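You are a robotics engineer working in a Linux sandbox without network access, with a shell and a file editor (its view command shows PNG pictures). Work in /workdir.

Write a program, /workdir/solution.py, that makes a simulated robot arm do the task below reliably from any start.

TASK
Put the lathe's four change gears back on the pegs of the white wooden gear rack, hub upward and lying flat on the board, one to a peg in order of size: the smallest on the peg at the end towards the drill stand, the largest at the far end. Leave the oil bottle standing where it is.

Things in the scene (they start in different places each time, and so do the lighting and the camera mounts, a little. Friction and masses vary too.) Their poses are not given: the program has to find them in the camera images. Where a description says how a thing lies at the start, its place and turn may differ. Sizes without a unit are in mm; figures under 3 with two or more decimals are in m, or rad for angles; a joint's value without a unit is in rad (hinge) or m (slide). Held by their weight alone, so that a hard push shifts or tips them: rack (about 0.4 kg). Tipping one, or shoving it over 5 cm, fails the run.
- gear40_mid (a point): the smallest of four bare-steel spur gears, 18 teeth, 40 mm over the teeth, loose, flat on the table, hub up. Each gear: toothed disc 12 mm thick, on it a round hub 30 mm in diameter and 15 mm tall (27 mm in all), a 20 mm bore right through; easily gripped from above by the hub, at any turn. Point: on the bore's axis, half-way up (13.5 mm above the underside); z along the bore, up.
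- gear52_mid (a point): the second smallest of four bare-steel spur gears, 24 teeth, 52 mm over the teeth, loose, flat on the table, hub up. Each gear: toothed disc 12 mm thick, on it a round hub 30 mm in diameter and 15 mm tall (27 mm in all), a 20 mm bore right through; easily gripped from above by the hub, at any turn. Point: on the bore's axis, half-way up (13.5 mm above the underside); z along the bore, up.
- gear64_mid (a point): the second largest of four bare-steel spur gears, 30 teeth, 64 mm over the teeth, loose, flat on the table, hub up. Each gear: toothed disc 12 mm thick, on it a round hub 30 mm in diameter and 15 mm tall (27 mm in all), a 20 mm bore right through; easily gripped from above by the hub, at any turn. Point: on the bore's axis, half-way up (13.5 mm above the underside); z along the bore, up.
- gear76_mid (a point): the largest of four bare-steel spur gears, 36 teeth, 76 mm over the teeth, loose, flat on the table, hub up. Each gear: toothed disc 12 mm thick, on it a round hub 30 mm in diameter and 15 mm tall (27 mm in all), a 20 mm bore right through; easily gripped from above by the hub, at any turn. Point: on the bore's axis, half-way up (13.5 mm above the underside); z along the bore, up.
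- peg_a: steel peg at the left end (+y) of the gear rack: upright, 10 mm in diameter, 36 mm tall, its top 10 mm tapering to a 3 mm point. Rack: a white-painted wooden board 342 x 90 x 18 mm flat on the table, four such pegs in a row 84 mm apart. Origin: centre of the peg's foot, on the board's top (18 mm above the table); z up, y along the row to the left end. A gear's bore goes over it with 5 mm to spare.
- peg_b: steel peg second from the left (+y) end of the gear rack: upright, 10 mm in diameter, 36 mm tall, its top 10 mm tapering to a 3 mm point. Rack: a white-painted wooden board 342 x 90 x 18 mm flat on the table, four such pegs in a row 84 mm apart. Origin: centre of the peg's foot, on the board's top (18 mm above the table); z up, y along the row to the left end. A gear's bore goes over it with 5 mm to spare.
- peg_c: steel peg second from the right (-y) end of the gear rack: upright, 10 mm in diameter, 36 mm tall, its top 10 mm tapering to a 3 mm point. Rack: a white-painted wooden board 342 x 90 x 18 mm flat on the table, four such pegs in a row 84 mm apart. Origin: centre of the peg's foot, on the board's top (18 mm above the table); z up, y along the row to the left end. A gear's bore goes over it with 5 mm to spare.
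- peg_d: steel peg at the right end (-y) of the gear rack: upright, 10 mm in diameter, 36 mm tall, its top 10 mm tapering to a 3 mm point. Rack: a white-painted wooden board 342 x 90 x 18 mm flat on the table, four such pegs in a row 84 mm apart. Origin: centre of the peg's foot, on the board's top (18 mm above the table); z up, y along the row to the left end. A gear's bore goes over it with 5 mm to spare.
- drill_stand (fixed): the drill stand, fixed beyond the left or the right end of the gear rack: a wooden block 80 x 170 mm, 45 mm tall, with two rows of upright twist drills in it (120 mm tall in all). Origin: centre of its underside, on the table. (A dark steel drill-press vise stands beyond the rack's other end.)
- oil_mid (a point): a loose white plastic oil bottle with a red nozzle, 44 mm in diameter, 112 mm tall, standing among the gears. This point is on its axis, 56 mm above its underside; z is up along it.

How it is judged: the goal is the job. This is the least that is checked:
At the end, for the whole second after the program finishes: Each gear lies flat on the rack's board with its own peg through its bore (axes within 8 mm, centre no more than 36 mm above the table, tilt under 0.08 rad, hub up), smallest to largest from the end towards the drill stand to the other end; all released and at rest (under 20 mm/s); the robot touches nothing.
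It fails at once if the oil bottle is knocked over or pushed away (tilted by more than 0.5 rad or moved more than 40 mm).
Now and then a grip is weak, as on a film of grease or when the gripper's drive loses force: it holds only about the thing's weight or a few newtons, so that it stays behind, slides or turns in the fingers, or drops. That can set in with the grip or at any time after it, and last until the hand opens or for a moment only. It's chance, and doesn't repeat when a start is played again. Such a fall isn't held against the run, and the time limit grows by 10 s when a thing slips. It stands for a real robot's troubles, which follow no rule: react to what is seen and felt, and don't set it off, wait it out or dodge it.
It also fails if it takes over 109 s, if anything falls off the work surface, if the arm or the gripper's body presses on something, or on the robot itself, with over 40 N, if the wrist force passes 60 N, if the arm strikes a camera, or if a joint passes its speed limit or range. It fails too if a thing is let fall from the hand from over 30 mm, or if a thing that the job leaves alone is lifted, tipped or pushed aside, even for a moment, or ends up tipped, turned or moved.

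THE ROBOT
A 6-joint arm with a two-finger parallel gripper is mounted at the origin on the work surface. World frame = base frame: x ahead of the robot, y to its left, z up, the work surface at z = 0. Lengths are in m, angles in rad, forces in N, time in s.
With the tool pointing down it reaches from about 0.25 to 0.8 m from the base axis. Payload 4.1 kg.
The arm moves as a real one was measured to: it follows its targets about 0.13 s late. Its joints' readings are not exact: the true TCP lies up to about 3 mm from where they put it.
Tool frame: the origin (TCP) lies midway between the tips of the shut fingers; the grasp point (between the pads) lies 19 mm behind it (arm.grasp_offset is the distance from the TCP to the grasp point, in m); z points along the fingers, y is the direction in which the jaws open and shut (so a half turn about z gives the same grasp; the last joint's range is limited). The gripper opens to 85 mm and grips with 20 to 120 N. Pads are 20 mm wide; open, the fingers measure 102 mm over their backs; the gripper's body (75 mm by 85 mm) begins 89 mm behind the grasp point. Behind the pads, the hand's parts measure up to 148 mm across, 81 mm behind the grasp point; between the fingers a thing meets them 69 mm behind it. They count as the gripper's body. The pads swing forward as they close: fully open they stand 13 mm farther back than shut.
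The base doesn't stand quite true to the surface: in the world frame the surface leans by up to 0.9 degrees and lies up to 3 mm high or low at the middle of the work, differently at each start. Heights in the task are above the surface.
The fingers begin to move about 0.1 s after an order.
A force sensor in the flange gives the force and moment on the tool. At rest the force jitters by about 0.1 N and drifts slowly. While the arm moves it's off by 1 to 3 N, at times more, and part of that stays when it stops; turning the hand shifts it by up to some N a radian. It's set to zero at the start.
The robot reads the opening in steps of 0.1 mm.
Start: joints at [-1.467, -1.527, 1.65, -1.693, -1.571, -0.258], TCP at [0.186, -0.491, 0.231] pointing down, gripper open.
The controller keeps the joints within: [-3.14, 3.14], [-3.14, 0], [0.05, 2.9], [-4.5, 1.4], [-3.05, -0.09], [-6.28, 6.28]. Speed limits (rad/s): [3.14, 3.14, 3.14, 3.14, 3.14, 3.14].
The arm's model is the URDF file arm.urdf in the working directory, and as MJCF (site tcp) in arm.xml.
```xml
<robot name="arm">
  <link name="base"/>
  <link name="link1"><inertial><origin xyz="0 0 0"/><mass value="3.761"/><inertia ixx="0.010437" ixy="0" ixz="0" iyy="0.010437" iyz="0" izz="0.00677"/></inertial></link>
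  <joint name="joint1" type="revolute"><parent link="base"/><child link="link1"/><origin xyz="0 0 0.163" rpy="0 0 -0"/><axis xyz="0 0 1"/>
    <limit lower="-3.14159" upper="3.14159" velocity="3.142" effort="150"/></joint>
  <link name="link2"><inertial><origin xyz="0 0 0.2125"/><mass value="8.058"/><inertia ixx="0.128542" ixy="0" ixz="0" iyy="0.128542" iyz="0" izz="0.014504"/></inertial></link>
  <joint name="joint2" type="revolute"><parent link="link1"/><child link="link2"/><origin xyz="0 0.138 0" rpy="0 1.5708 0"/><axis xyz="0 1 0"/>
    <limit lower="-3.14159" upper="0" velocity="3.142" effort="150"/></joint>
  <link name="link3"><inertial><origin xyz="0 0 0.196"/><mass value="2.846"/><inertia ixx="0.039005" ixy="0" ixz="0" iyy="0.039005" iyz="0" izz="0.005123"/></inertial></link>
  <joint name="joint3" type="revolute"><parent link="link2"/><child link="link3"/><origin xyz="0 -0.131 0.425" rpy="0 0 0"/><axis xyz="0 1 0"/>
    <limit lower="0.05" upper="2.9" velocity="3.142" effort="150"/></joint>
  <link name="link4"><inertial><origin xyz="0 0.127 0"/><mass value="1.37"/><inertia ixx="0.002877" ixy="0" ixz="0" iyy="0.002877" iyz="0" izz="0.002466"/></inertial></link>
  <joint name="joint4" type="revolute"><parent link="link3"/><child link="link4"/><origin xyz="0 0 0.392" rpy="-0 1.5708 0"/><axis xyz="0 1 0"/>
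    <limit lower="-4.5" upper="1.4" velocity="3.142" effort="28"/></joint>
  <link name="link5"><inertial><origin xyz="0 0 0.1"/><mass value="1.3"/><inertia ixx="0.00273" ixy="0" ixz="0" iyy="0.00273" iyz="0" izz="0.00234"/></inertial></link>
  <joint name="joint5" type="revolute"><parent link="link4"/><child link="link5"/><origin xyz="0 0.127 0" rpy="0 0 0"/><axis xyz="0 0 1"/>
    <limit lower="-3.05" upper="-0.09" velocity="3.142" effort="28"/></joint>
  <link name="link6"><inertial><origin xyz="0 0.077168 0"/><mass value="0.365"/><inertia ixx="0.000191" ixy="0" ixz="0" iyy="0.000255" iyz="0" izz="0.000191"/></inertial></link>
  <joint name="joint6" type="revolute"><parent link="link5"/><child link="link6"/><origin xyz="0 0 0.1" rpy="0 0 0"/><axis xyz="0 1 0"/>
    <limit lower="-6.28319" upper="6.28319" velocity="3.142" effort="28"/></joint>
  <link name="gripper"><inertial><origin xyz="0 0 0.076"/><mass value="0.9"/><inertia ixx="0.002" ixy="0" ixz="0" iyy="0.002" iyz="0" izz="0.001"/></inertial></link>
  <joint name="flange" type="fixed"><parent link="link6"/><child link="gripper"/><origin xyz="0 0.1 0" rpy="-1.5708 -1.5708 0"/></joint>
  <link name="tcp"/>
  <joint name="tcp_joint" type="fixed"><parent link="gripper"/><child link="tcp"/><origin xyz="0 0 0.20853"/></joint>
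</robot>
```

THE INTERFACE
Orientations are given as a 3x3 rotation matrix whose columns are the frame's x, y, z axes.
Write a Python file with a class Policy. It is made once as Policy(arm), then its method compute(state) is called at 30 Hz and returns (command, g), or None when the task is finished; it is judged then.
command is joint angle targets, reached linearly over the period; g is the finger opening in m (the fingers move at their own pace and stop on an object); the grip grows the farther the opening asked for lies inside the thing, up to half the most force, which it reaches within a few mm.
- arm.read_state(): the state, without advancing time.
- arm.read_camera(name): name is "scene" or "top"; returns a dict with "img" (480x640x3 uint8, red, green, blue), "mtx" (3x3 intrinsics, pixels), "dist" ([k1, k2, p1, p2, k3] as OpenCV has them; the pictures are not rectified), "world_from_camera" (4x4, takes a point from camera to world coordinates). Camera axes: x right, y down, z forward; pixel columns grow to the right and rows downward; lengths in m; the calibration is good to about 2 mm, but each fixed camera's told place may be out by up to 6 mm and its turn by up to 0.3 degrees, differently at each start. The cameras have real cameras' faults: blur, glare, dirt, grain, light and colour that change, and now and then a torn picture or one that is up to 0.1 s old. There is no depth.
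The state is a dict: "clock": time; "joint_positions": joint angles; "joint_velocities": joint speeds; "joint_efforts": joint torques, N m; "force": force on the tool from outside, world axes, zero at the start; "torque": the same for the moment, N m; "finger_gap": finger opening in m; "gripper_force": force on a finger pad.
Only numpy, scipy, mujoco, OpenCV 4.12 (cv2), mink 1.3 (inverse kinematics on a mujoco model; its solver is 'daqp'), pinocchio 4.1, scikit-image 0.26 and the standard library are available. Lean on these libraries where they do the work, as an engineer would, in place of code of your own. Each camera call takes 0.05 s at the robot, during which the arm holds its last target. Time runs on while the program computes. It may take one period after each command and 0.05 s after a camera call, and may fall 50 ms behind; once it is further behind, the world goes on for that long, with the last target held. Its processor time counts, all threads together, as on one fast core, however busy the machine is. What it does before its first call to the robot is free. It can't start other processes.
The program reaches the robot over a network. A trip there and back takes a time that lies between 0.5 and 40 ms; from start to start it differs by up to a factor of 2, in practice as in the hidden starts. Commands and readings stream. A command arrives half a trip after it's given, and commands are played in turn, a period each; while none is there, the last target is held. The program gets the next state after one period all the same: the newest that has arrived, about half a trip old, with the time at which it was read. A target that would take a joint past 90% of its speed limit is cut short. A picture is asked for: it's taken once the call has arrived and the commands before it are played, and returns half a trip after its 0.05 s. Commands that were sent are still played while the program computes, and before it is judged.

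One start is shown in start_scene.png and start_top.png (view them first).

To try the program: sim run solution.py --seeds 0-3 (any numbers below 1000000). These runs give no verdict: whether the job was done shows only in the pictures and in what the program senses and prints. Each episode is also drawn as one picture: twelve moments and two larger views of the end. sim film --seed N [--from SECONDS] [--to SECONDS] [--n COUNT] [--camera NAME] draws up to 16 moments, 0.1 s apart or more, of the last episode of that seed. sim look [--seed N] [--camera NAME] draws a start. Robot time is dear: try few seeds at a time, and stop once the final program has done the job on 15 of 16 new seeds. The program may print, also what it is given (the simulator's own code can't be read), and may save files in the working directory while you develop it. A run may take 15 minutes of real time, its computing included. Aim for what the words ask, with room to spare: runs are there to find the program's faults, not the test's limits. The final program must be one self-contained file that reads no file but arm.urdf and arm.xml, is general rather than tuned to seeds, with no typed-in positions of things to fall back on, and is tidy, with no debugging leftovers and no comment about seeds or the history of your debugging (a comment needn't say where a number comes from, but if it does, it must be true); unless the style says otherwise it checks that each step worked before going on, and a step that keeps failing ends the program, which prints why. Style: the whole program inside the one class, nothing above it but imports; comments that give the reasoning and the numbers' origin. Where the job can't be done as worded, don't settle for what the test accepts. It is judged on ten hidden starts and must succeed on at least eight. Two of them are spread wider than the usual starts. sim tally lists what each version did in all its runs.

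View /workdir/start_scene.png

View /workdir/start_top.png

```bash
cd /workdir; ls -la; cat arm.xml; sim --help; sim run --help; sim look --help; nproc
```

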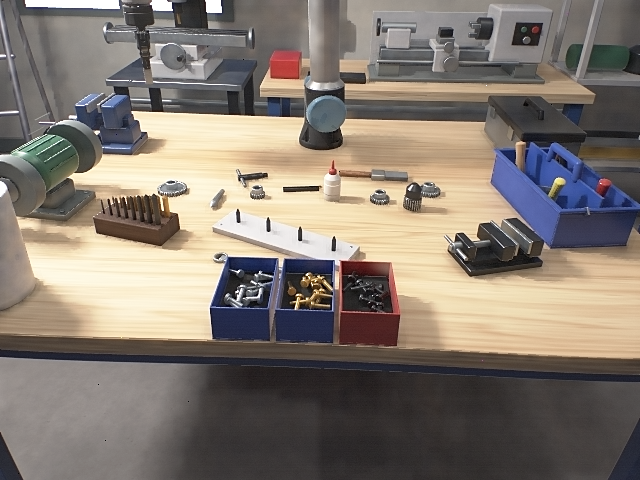

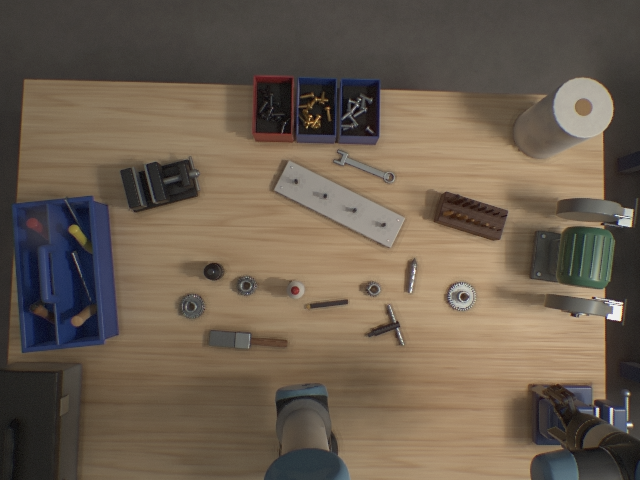

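```text
total 804
drwxr-xr-x  3 agent agent   4096 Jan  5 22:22 .
drwxr-xr-x 23 root  root    4096 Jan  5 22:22 ..
-rw-r--r--  1 agent agent   2854 Jan  1  1970 arm.urdf
-rw-r--r--  1 agent agent   1909 Jan  1  1970 arm.xml
drwxr-xr-x  2 agent agent   4096 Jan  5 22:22 pics
-rw-r--r--  1 agent agent 408593 Jan  1  1970 start_scene.png
-rw-r--r--  1 agent agent 392829 Jan  1  1970 start_top.png
<mujoco model="arm">
  <compiler angle="radian" eulerseq="XYZ"/>
  <worldbody>
    <body name="link1" pos="0 0 0.163" euler="0 0 -0">
      <joint name="joint1" axis="0 0 1" range="-3.14159 3.14159" armature="2.92"/>
      <inertial pos="0 0 0" mass="3.761" fullinertia="0.010437 0.010437 0.00677 0 0 0"/>
      <body name="link2" pos="0 0.138 0" euler="0 1.5708 0">
        <joint name="joint2" axis="0 1 0" range="-3.14159 0" armature="2.92"/>
        <inertial pos="0 0 0.2125" mass="8.058" fullinertia="0.128542 0.128542 0.014504 0 0 0"/>
        <body name="link3" pos="0 -0.131 0.425" euler="0 0 0">
          <joint name="joint3" axis="0 1 0" range="0.05 2.9" armature="2.59"/>
          <inertial pos="0 0 0.196" mass="2.846" fullinertia="0.039005 0.039005 0.005123 0 0 0"/>
          <body name="link4" pos="0 0 0.392" euler="-0 1.5708 0">
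            <joint name="joint4" axis="0 1 0" range="-4.5 1.4" armature="0.303"/>
            <inertial pos="0 0.127 0" mass="1.37" fullinertia="0.002877 0.002877 0.002466 0 0 0"/>
            <body name="link5" pos="0 0.127 0" euler="0 0 0">
              <joint name="joint5" axis="0 0 1" range="-3.05 -0.09" armature="0.298"/>
              <inertial pos="0 0 0.1" mass="1.3" fullinertia="0.00273 0.00273 0.00234 0 0 0"/>
              <body name="link6" pos="0 0 0.1" euler="0 0 0">
                <joint name="joint6" axis="0 1 0" range="-6.28319 6.28319" armature="0.292"/>
                <inertial pos="0 0.077168 0" mass="0.365" fullinertia="0.000191 0.000255 0.000191 0 0 0"/>
                <body name="gripper" pos="0 0.1 0" euler="-1.5708 -1.5708 0">
                  <inertial pos="0 0 0.076" mass="0.9" diaginertia="0.002 0.002 0.001"/>
                  <site name="tcp" pos="0 0 0.20853"/>
                </body>
              </body>
            </body>
          </body>
        </body>
      </body>
    </body>
  </worldbody>
</mujoco>usage: sim [-h] {run,look,film,tally} ...

positional arguments:
  {run,look,film,tally}

options:
  -h, --help            show this help message and exit
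usage: sim run [-h] [--seeds SEEDS] [--film] program

positional arguments:
  program

options:
  -h, --help     show this help message and exit
  --seeds SEEDS
  --film
usage: sim look [-h] [--seed SEED] [--camera CAMERA]

options:
  -h, --help       show this help message and exit
  --seed SEED
  --camera CAMERA
4
```

```bash
cd /workdir; for s in 0 1 2; do time sim look --seed $s; done; ls pics; sim tally
```

```text
picture: /workdir/pics/look_1.png
picture: /workdir/pics/look_2.png
picture: /workdir/pics/look_3.png
look_1.png
look_2.png
look_3.png
no runs yet

real	0m3.059s
user	0m0.026s
sys	0m0.009s

real	0m2.804s
user	0m0.028s
sys	0m0.004s

real	0m2.708s
user	0m0.023s
sys	0m0.015s
```

View /workdir/pics/look_1.png

View /workdir/pics/look_2.png

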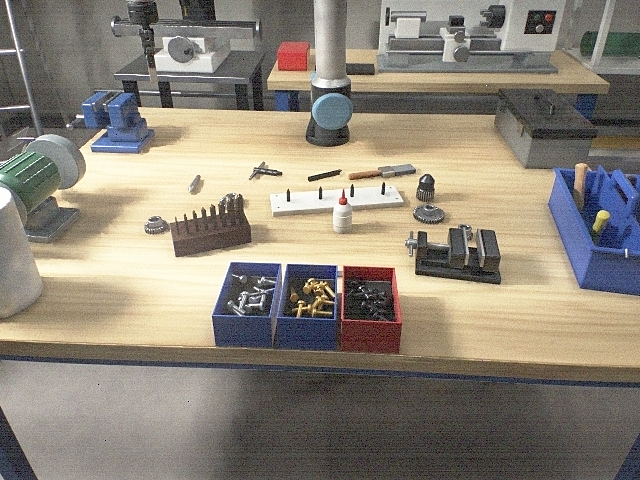

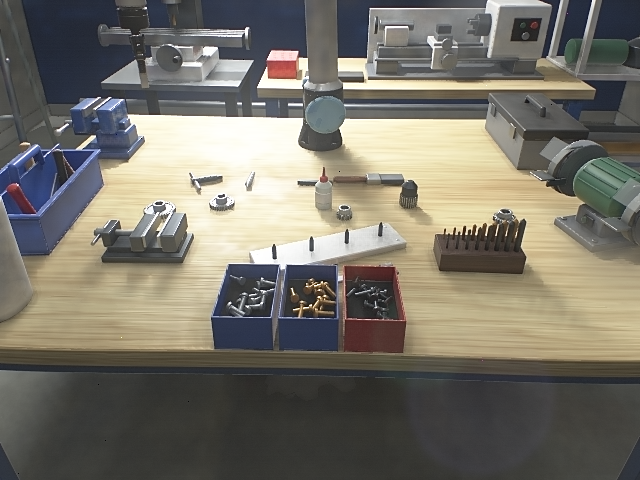

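```bash
cd /workdir; mkdir -p data; cat > cap.py <<'E'
import numpy as np, pickle, time, os
class Policy:
    def __init__(s, arm):
        s.arm=arm
    def compute(s, st):
        d={'top':[s.arm.read_camera('top') for _ in range(5)],'scene':[s.arm.read_camera('scene') for _ in range(5)],'st':st}
        n='data/c_%d.pkl'%(time.time()*1000)
        pickle.dump(d,open(n,'wb'))
        print(n, s.arm.read_state()['clock'])
        return None
E
time sim run cap.py --seeds 0-11; ls data
```

```text
seed 0: ran (1.98 s)
  peaks (forces smoothed over 0.04 s; joint_speed as a share of its limit): {'wrist_N': 0.02, 'joint_speed': 0.0}
  printed:
    data/c_1799187886789.pkl 0.675
seed 1: ran (1.99 s)
  peaks (forces smoothed over 0.04 s; joint_speed as a share of its limit): {'wrist_N': 0.02, 'joint_speed': 0.0}
  printed:
    data/c_1799187886983.pkl 0.6833
seed 2: ran (2.01 s)
  peaks (forces smoothed over 0.04 s; joint_speed as a share of its limit): {'wrist_N': 0.02, 'joint_speed': 0.0}
  printed:
    data/c_1799187886267.pkl 0.7
seed 3: ran (1.97 s)
  peaks (forces smoothed over 0.04 s; joint_speed as a share of its limit): {'wrist_N': 0.02, 'joint_speed': 0.0}
  printed:
    data/c_1799187887647.pkl 0.6583
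seed 4: ran (1.96 s)
  peaks (forces smoothed over 0.04 s; joint_speed as a share of its limit): {'wrist_N': 0.02, 'joint_speed': 0.0}
  printed:
    data/c_1799187895744.pkl 0.65
seed 5: ran (1.97 s)
  peaks (forces smoothed over 0.04 s; joint_speed as a share of its limit): {'wrist_N': 0.02, 'joint_speed': 0.0}
  printed:
    data/c_1799187896397.pkl 0.6667
seed 6: ran (2.05 s)
  peaks (forces smoothed over 0.04 s; joint_speed as a share of its limit): {'wrist_N': 0.03, 'joint_speed': 0.0}
  printed:
    data/c_1799187896809.pkl 0.7417
seed 7: ran (2.02 s)
  peaks (forces smoothed over 0.04 s; joint_speed as a share of its limit): {'wrist_N': 0.03, 'joint_speed': 0.0}
  printed:
    data/c_1799187897427.pkl 0.7167
seed 8: ran (2.02 s)
  peaks (forces smoothed over 0.04 s; joint_speed as a share of its limit): {'wrist_N': 0.02, 'joint_speed': 0.0}
  printed:
    data/c_1799187904785.pkl 0.7083
seed 9: ran (2.02 s)
  peaks (forces smoothed over 0.04 s; joint_speed as a share of its limit): {'wrist_N': 0.03, 'joint_speed': 0.0}
  printed:
    data/c_1799187905691.pkl 0.7167
seed 10: ran (1.99 s)
  peaks (forces smoothed over 0.04 s; joint_speed as a share of its limit): {'wrist_N': 0.02, 'joint_speed': 0.0}
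  printed:
    data/c_1799187906390.pkl 0.6833
seed 11: ran (1.97 s)
  peaks (forces smoothed over 0.04 s; joint_speed as a share of its limit): {'wrist_N': 0.03, 'joint_speed': 0.0}
  printed:
    data/c_1799187905915.pkl 0.6667
12 run
c_1799187886267.pkl
c_1799187886789.pkl
c_1799187886983.pkl
c_1799187887647.pkl
c_1799187895744.pkl
c_1799187896397.pkl
c_1799187896809.pkl
c_1799187897427.pkl
c_1799187904785.pkl
c_1799187905691.pkl
c_1799187905915.pkl
c_1799187906390.pkl

real	0m28.347s
user	0m0.028s
sys	0m0.012s
```

```bash
cd /workdir/data; i=0; for t in 886789 886983 886267 887647 895744 896397 896809 897427 904785 905691 906390 905915; do mv c_1799187$t.pkl s$i.pkl; i=$((i+1)); done; cd ..
cat > v.py <<'E'
import pickle,numpy as np,cv2
np.set_printoptions(precision=4,suppress=True)
ims=[]
for i in range(12):
    d=pickle.load(open(f'data/s{i}.pkl','rb'))
    if i<3:
        for c in ('top','scene'):
            print(d[c][0]['mtx'],d[c][0]['dist'],d[c][0]['world_from_camera'],sep='\n')
        print(d['st'])
    ims.append(np.median([x['img'] for x in d['top']],0).astype(np.uint8)[...,::-1])
for k in range(2):
    cv2.imwrite(f'm{k}.png',np.vstack([np.hstack(ims[k*6+r*3:k*6+r*3+3]) for r in range(2)]))
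E
python v.py
```

View /workdir/m0.png

View /workdir/m1.png

```text
[[462.02     0.     323.1533]
 [  0.     462.16   241.6267]
 [  0.       0.       1.    ]]
[ 0.0059 -0.0444 -0.0001 -0.0001  0.03  ]
[[-0.0074 -0.9975  0.0703  0.4479]
 [-1.      0.0078  0.0056 -0.0234]
 [-0.0062 -0.0702 -0.9975  1.204 ]
 [ 0.      0.      0.      1.    ]]
[[492.4   0.  318.6]
 [  0.  492.4 200.5]
 [  0.    0.    1. ]]
[ 0.16 -0.22  0.    0.    0.  ]
[[-0.0508  0.4971 -0.8662  1.5668]
 [ 0.9986  0.0385 -0.0365  0.0434]
 [ 0.0152 -0.8669 -0.4983  0.6666]
 [ 0.      0.      0.      1.    ]]
{'clock': 0.0, 'joint_positions': array([-1.4671, -1.5271,  1.6496, -1.6932, -1.5708, -0.2581]), 'joint_velocities': array([ 0.0009, -0.0007, -0.0019, -0.0007, -0.0016,  0.    ]), 'joint_efforts': array([ -0.1412, -24.6004, -23.0031,  -2.5358,  -0.0129,   0.0015]), 'force': array([0., 0., 0.]), 'torque': array([-0.    , -0.0004,  0.0003]), 'gripper_force': 0.0, 'finger_gap': 0.085442}
[[462.02     0.     323.1533]
 [  0.     462.16   241.6267]
 [  0.       0.       1.    ]]
[ 0.0059 -0.0444 -0.0001 -0.0001  0.03  ]
[[-0.0202 -0.9975  0.068   0.4452]
 [-0.9998  0.0202 -0.0001 -0.0018]
 [-0.0012 -0.068  -0.9977  1.2234]
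 [ 0.      0.      0.      1.    ]]
[[492.4   0.  318.6]
 [  0.  492.4 200.5]
 [  0.    0.    1. ]]
[ 0.16 -0.22  0.    0.    0.  ]
[[-0.0236  0.468  -0.8834  1.5771]
 [ 0.9997  0.0182 -0.0171  0.028 ]
 [ 0.0081 -0.8835 -0.4683  0.6122]
 [ 0.      0.      0.      1.    ]]
{'clock': 0.0, 'joint_positions': array([-1.4671, -1.5271,  1.6496, -1.6932, -1.5708, -0.2581]), 'joint_velocities': array([-0.0007,  0.0004, -0.0017, -0.0001,  0.002 ,  0.0016]), 'joint_efforts': array([  0.3148, -24.9251, -22.967 ,  -2.5221,   0.0135,   0.0036]), 'force': array([0., 0., 0.]), 'torque': array([0.0049, 0.0032, 0.0018]), 'gripper_force': 0.0, 'finger_gap': 0.085442}
[[462.02     0.     323.1533]
 [  0.     462.16   241.6267]
 [  0.       0.       1.    ]]
[ 0.0059 -0.0444 -0.0001 -0.0001  0.03  ]
[[ 0.0145 -0.9968  0.0786  0.4382]
 [-0.9998 -0.0157 -0.0143  0.0014]
 [ 0.0154 -0.0783 -0.9968  1.2271]
 [ 0.      0.      0.      1.    ]]
[[492.4   0.  318.6]
 [  0.  492.4 200.5]
 [  0.    0.    1. ]]
[ 0.16 -0.22  0.    0.    0.  ]
[[-0.0551  0.495  -0.8671  1.5842]
 [ 0.9984  0.0186 -0.0529  0.0483]
 [-0.0101 -0.8687 -0.4952  0.6524]
 [ 0.      0.      0.      1.    ]]
{'clock': 0.0, 'joint_positions': array([-1.4671, -1.5271,  1.6496, -1.6932, -1.5708, -0.2581]), 'joint_velocities': array([-0.0006, -0.0007,  0.0014,  0.0011,  0.0017, -0.0016]), 'joint_efforts': array([ -0.2442, -24.5358, -23.0091,  -2.5388,  -0.0177,  -0.0028]), 'force': array([0., 0., 0.]), 'torque': array([-0.0001,  0.0007,  0.0005]), 'gripper_force': 0.0, 'finger_gap': 0.085442}
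```

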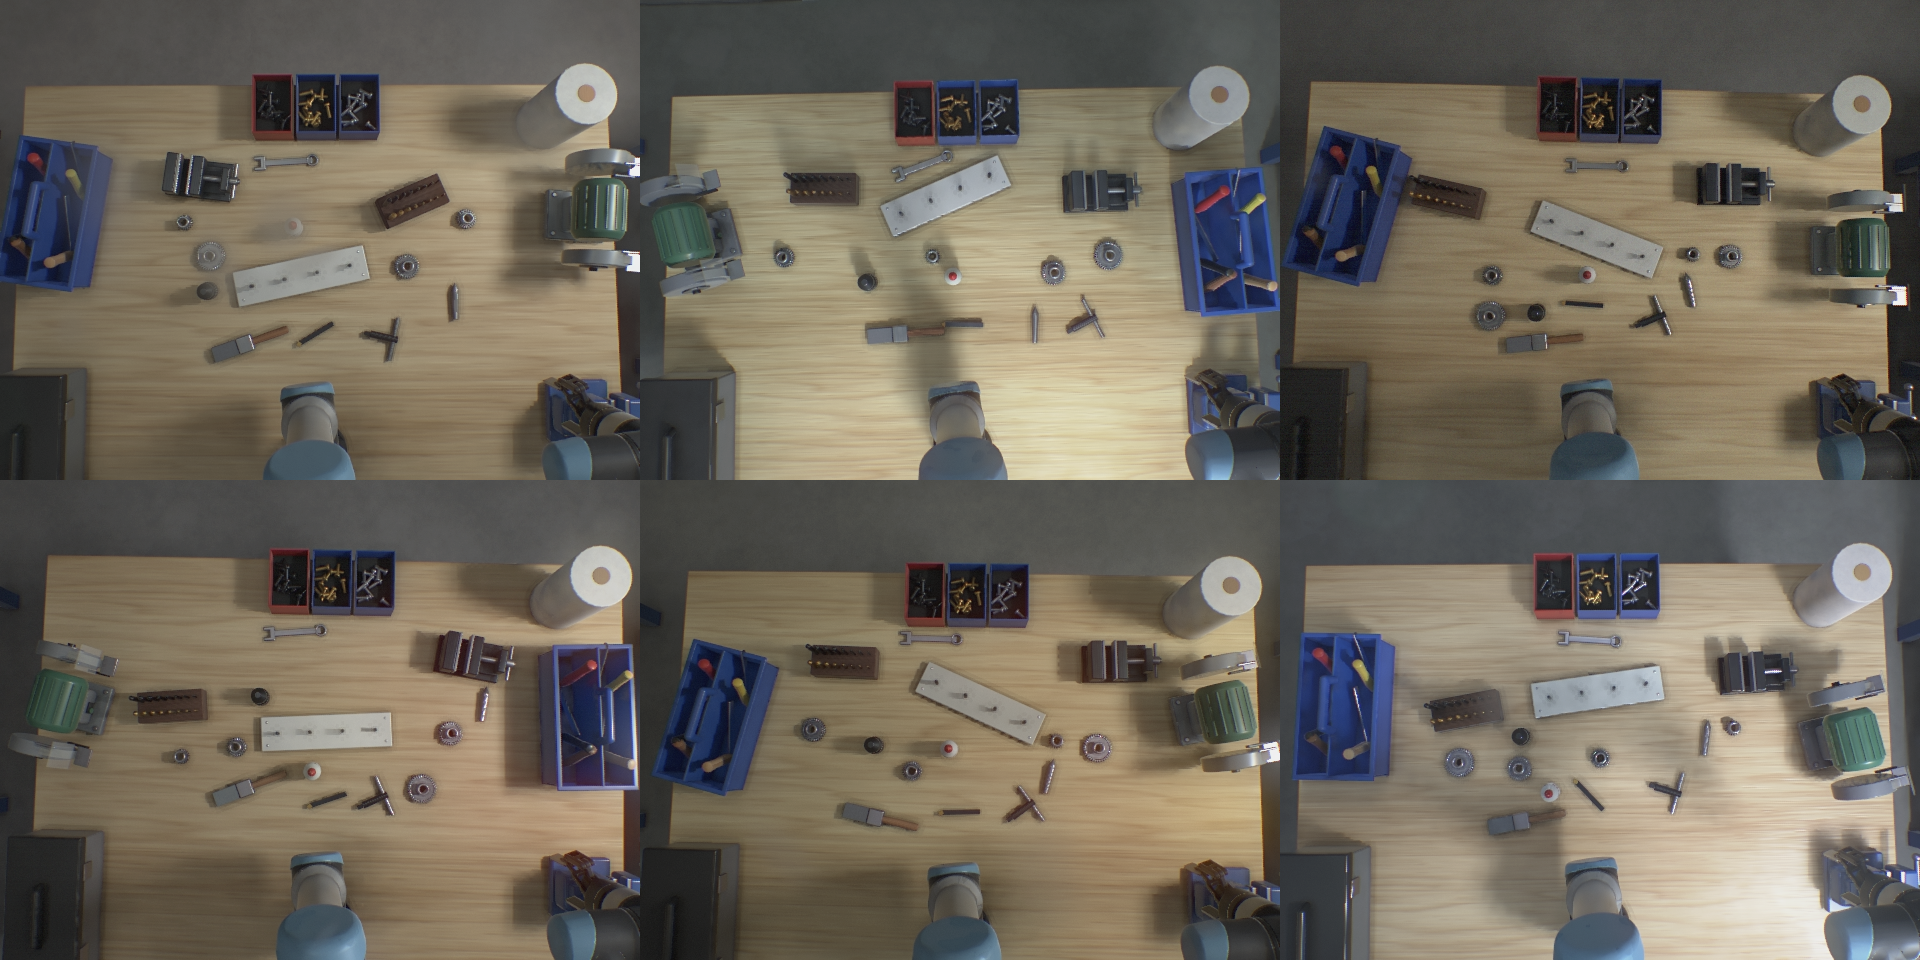

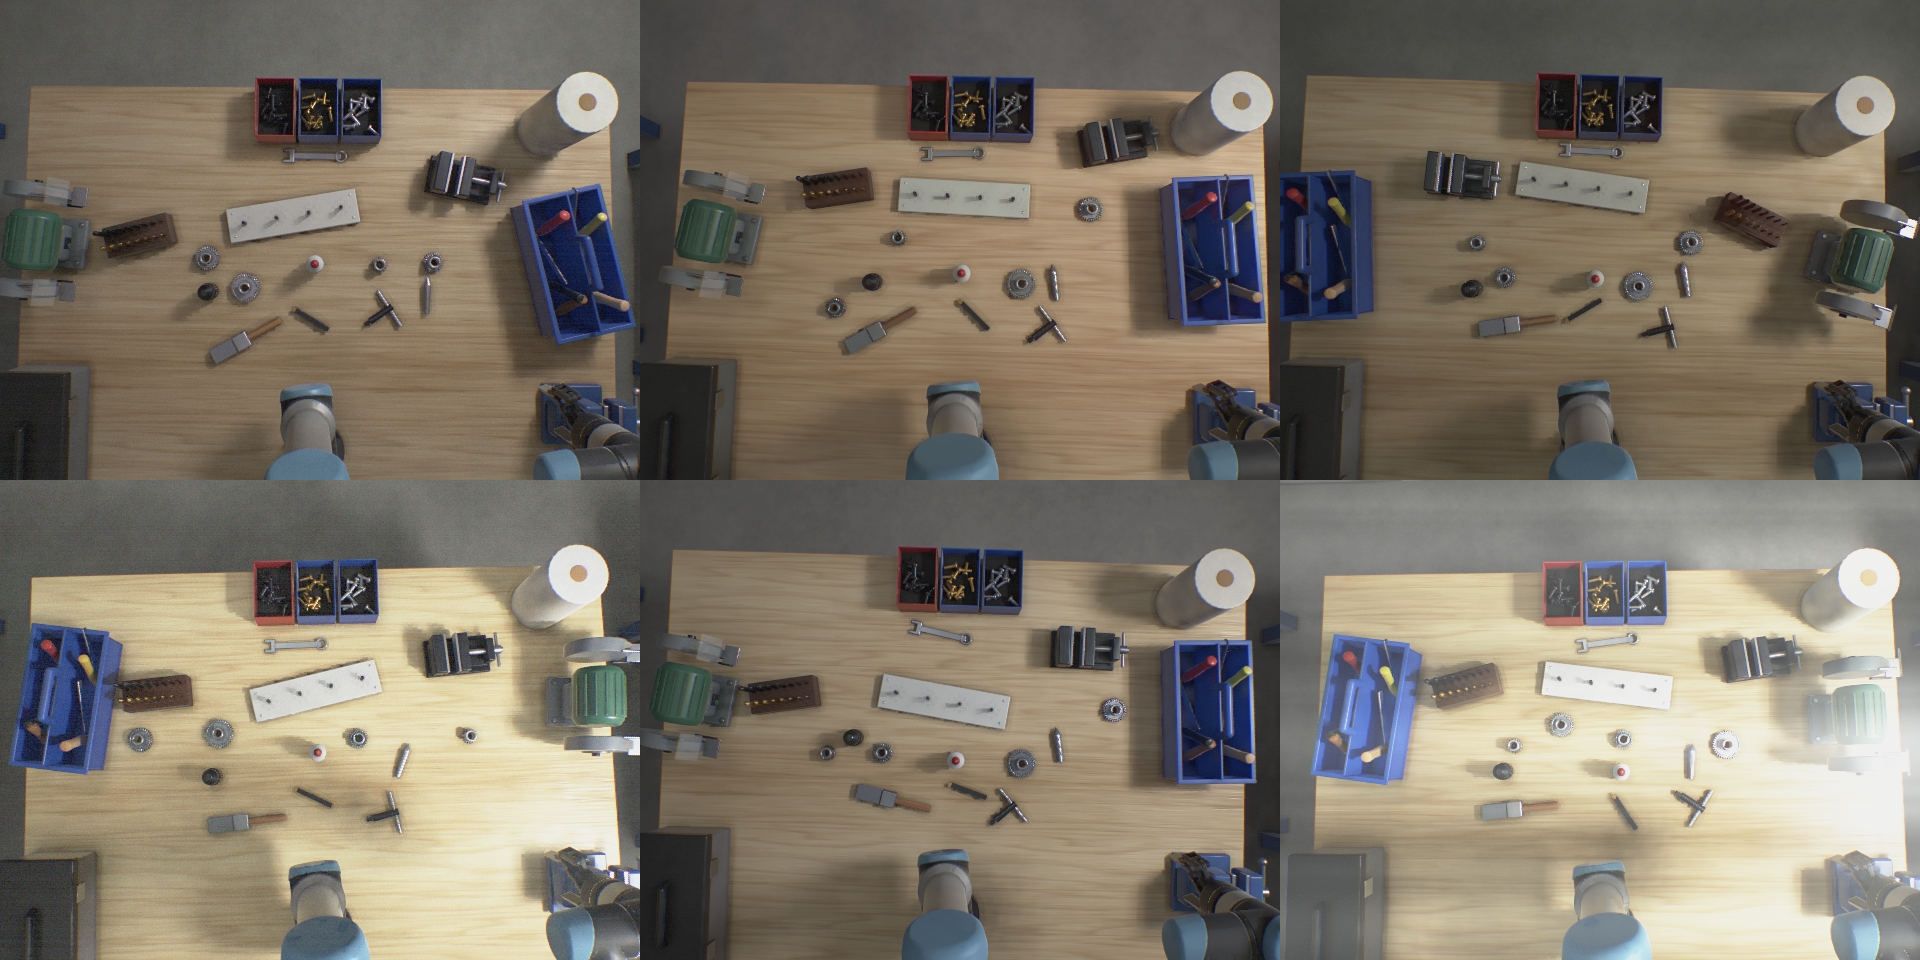

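```bash
cd /workdir; cat > u.py <<'E'
import pickle,numpy as np,cv2
np.set_printoptions(precision=4,suppress=True,linewidth=160)
def load(i,c='top'):
    d=pickle.load(open(f'data/s{i}.pkl','rb'))
    cam=dict(d[c][0]); st=np.sort(np.array([x['img'] for x in d[c]]),0)[1:-1]
    cam['img']=st.mean(0).astype(np.float32); cam['all']=[x['img'] for x in d[c]]
    return cam
def proj(cam,P):
    T=np.linalg.inv(cam['world_from_camera']); P=np.asarray(P,float)
    return cv2.projectPoints(P.reshape(-1,3),cv2.Rodrigues(T[:3,:3])[0],T[:3,3],cam['mtx'],np.array(cam['dist']))[0].reshape(P.shape[:-1]+(2,))
def ortho(cam,z,x0=.2,x1=.85,y0=-.55,y1=.55,res=.001):
    T=np.linalg.inv(cam['world_from_camera'])
    H=T[:3]@np.array([[0,-res,x1],[-res,0,y1],[0,0,z],[0,0,1]])
    m=cv2.initUndistortRectifyMap(cam['mtx'],np.array(cam['dist']),np.linalg.inv(H),np.eye(3),(round((y1-y0)/res),round((x1-x0)/res)),cv2.CV_32FC1)
    return cv2.remap(cam['img'],*m,cv2.INTER_CUBIC)
def save(n,im): cv2.imwrite(n,np.clip(im,0,255).astype(np.uint8)[...,::-1] if im.ndim==3 else np.clip(im,0,255).astype(np.uint8))
E
python -c "
from u import *
o=[ortho(load(i),.012,.3,.8,-.5,.5) for i in (0,3,5,11,9,8)]
save('m0.png',np.vstack([np.hstack(o[r*2:r*2+2]) for r in range(3)]))
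o=[cv2.resize(load(i,'scene')['img'][140:300,110:530],None,fx=2.3,fy=2.3,interpolation=cv2.INTER_CUBIC) for i in (0,3,5,11,9,8,1,7)]
save('m1.png',np.vstack([np.hstack(o[r*2:r*2+2]) for r in range(4)]))
for i in range(12):
  c=load(i); print(i,[round(float(x.mean()),1) for x in c['all']],[round(float((x-c['img']).std()),1) for x in c['all']])
"
```

View /workdir/m0.png

View /workdir/m1.png

```text
0 [97.9, 100.5, 97.6, 97.9, 100.2] [1.1, 1.3, 1.2, 1.1, 1.2]
1 [113.9, 113.9, 116.8, 113.0, 109.0] [1.0, 1.0, 1.7, 1.0, 2.2]
2 [87.3, 90.0, 85.3, 92.3, 88.9] [3.3, 3.6, 3.6, 4.0, 3.3]
3 [92.2, 98.3, 94.5, 95.2, 95.3] [1.9, 2.1, 1.4, 1.4, 1.3]
4 [92.8, 94.0, 90.5, 94.0, 93.7] [2.8, 3.5, 2.7, 3.5, 3.0]
5 [125.0, 123.4, 122.5, 121.1, 123.4] [1.3, 0.9, 0.9, 1.3, 0.9]
6 [101.4, 99.6, 98.6, 100.9, 99.6] [4.6, 4.1, 4.2, 4.6, 4.1]
7 [98.4, 97.4, 98.1, 96.1, 96.2] [1.3, 1.1, 1.3, 1.3, 1.2]
8 [87.4, 86.1, 86.9, 87.8, 85.6] [4.9, 3.5, 5.0, 3.8, 3.5]
9 [140.0, 139.8, 143.0, 142.3, 136.2] [5.4, 5.5, 5.8, 5.7, 5.8]
10 [100.5, 100.5, 100.5, 100.5, 100.5] [1.4, 1.4, 1.4, 1.4, 1.4]
11 [170.2, 160.3, 167.4, 163.0, 167.6] [11.7, 17.9, 10.9, 17.5, 11.4]
```

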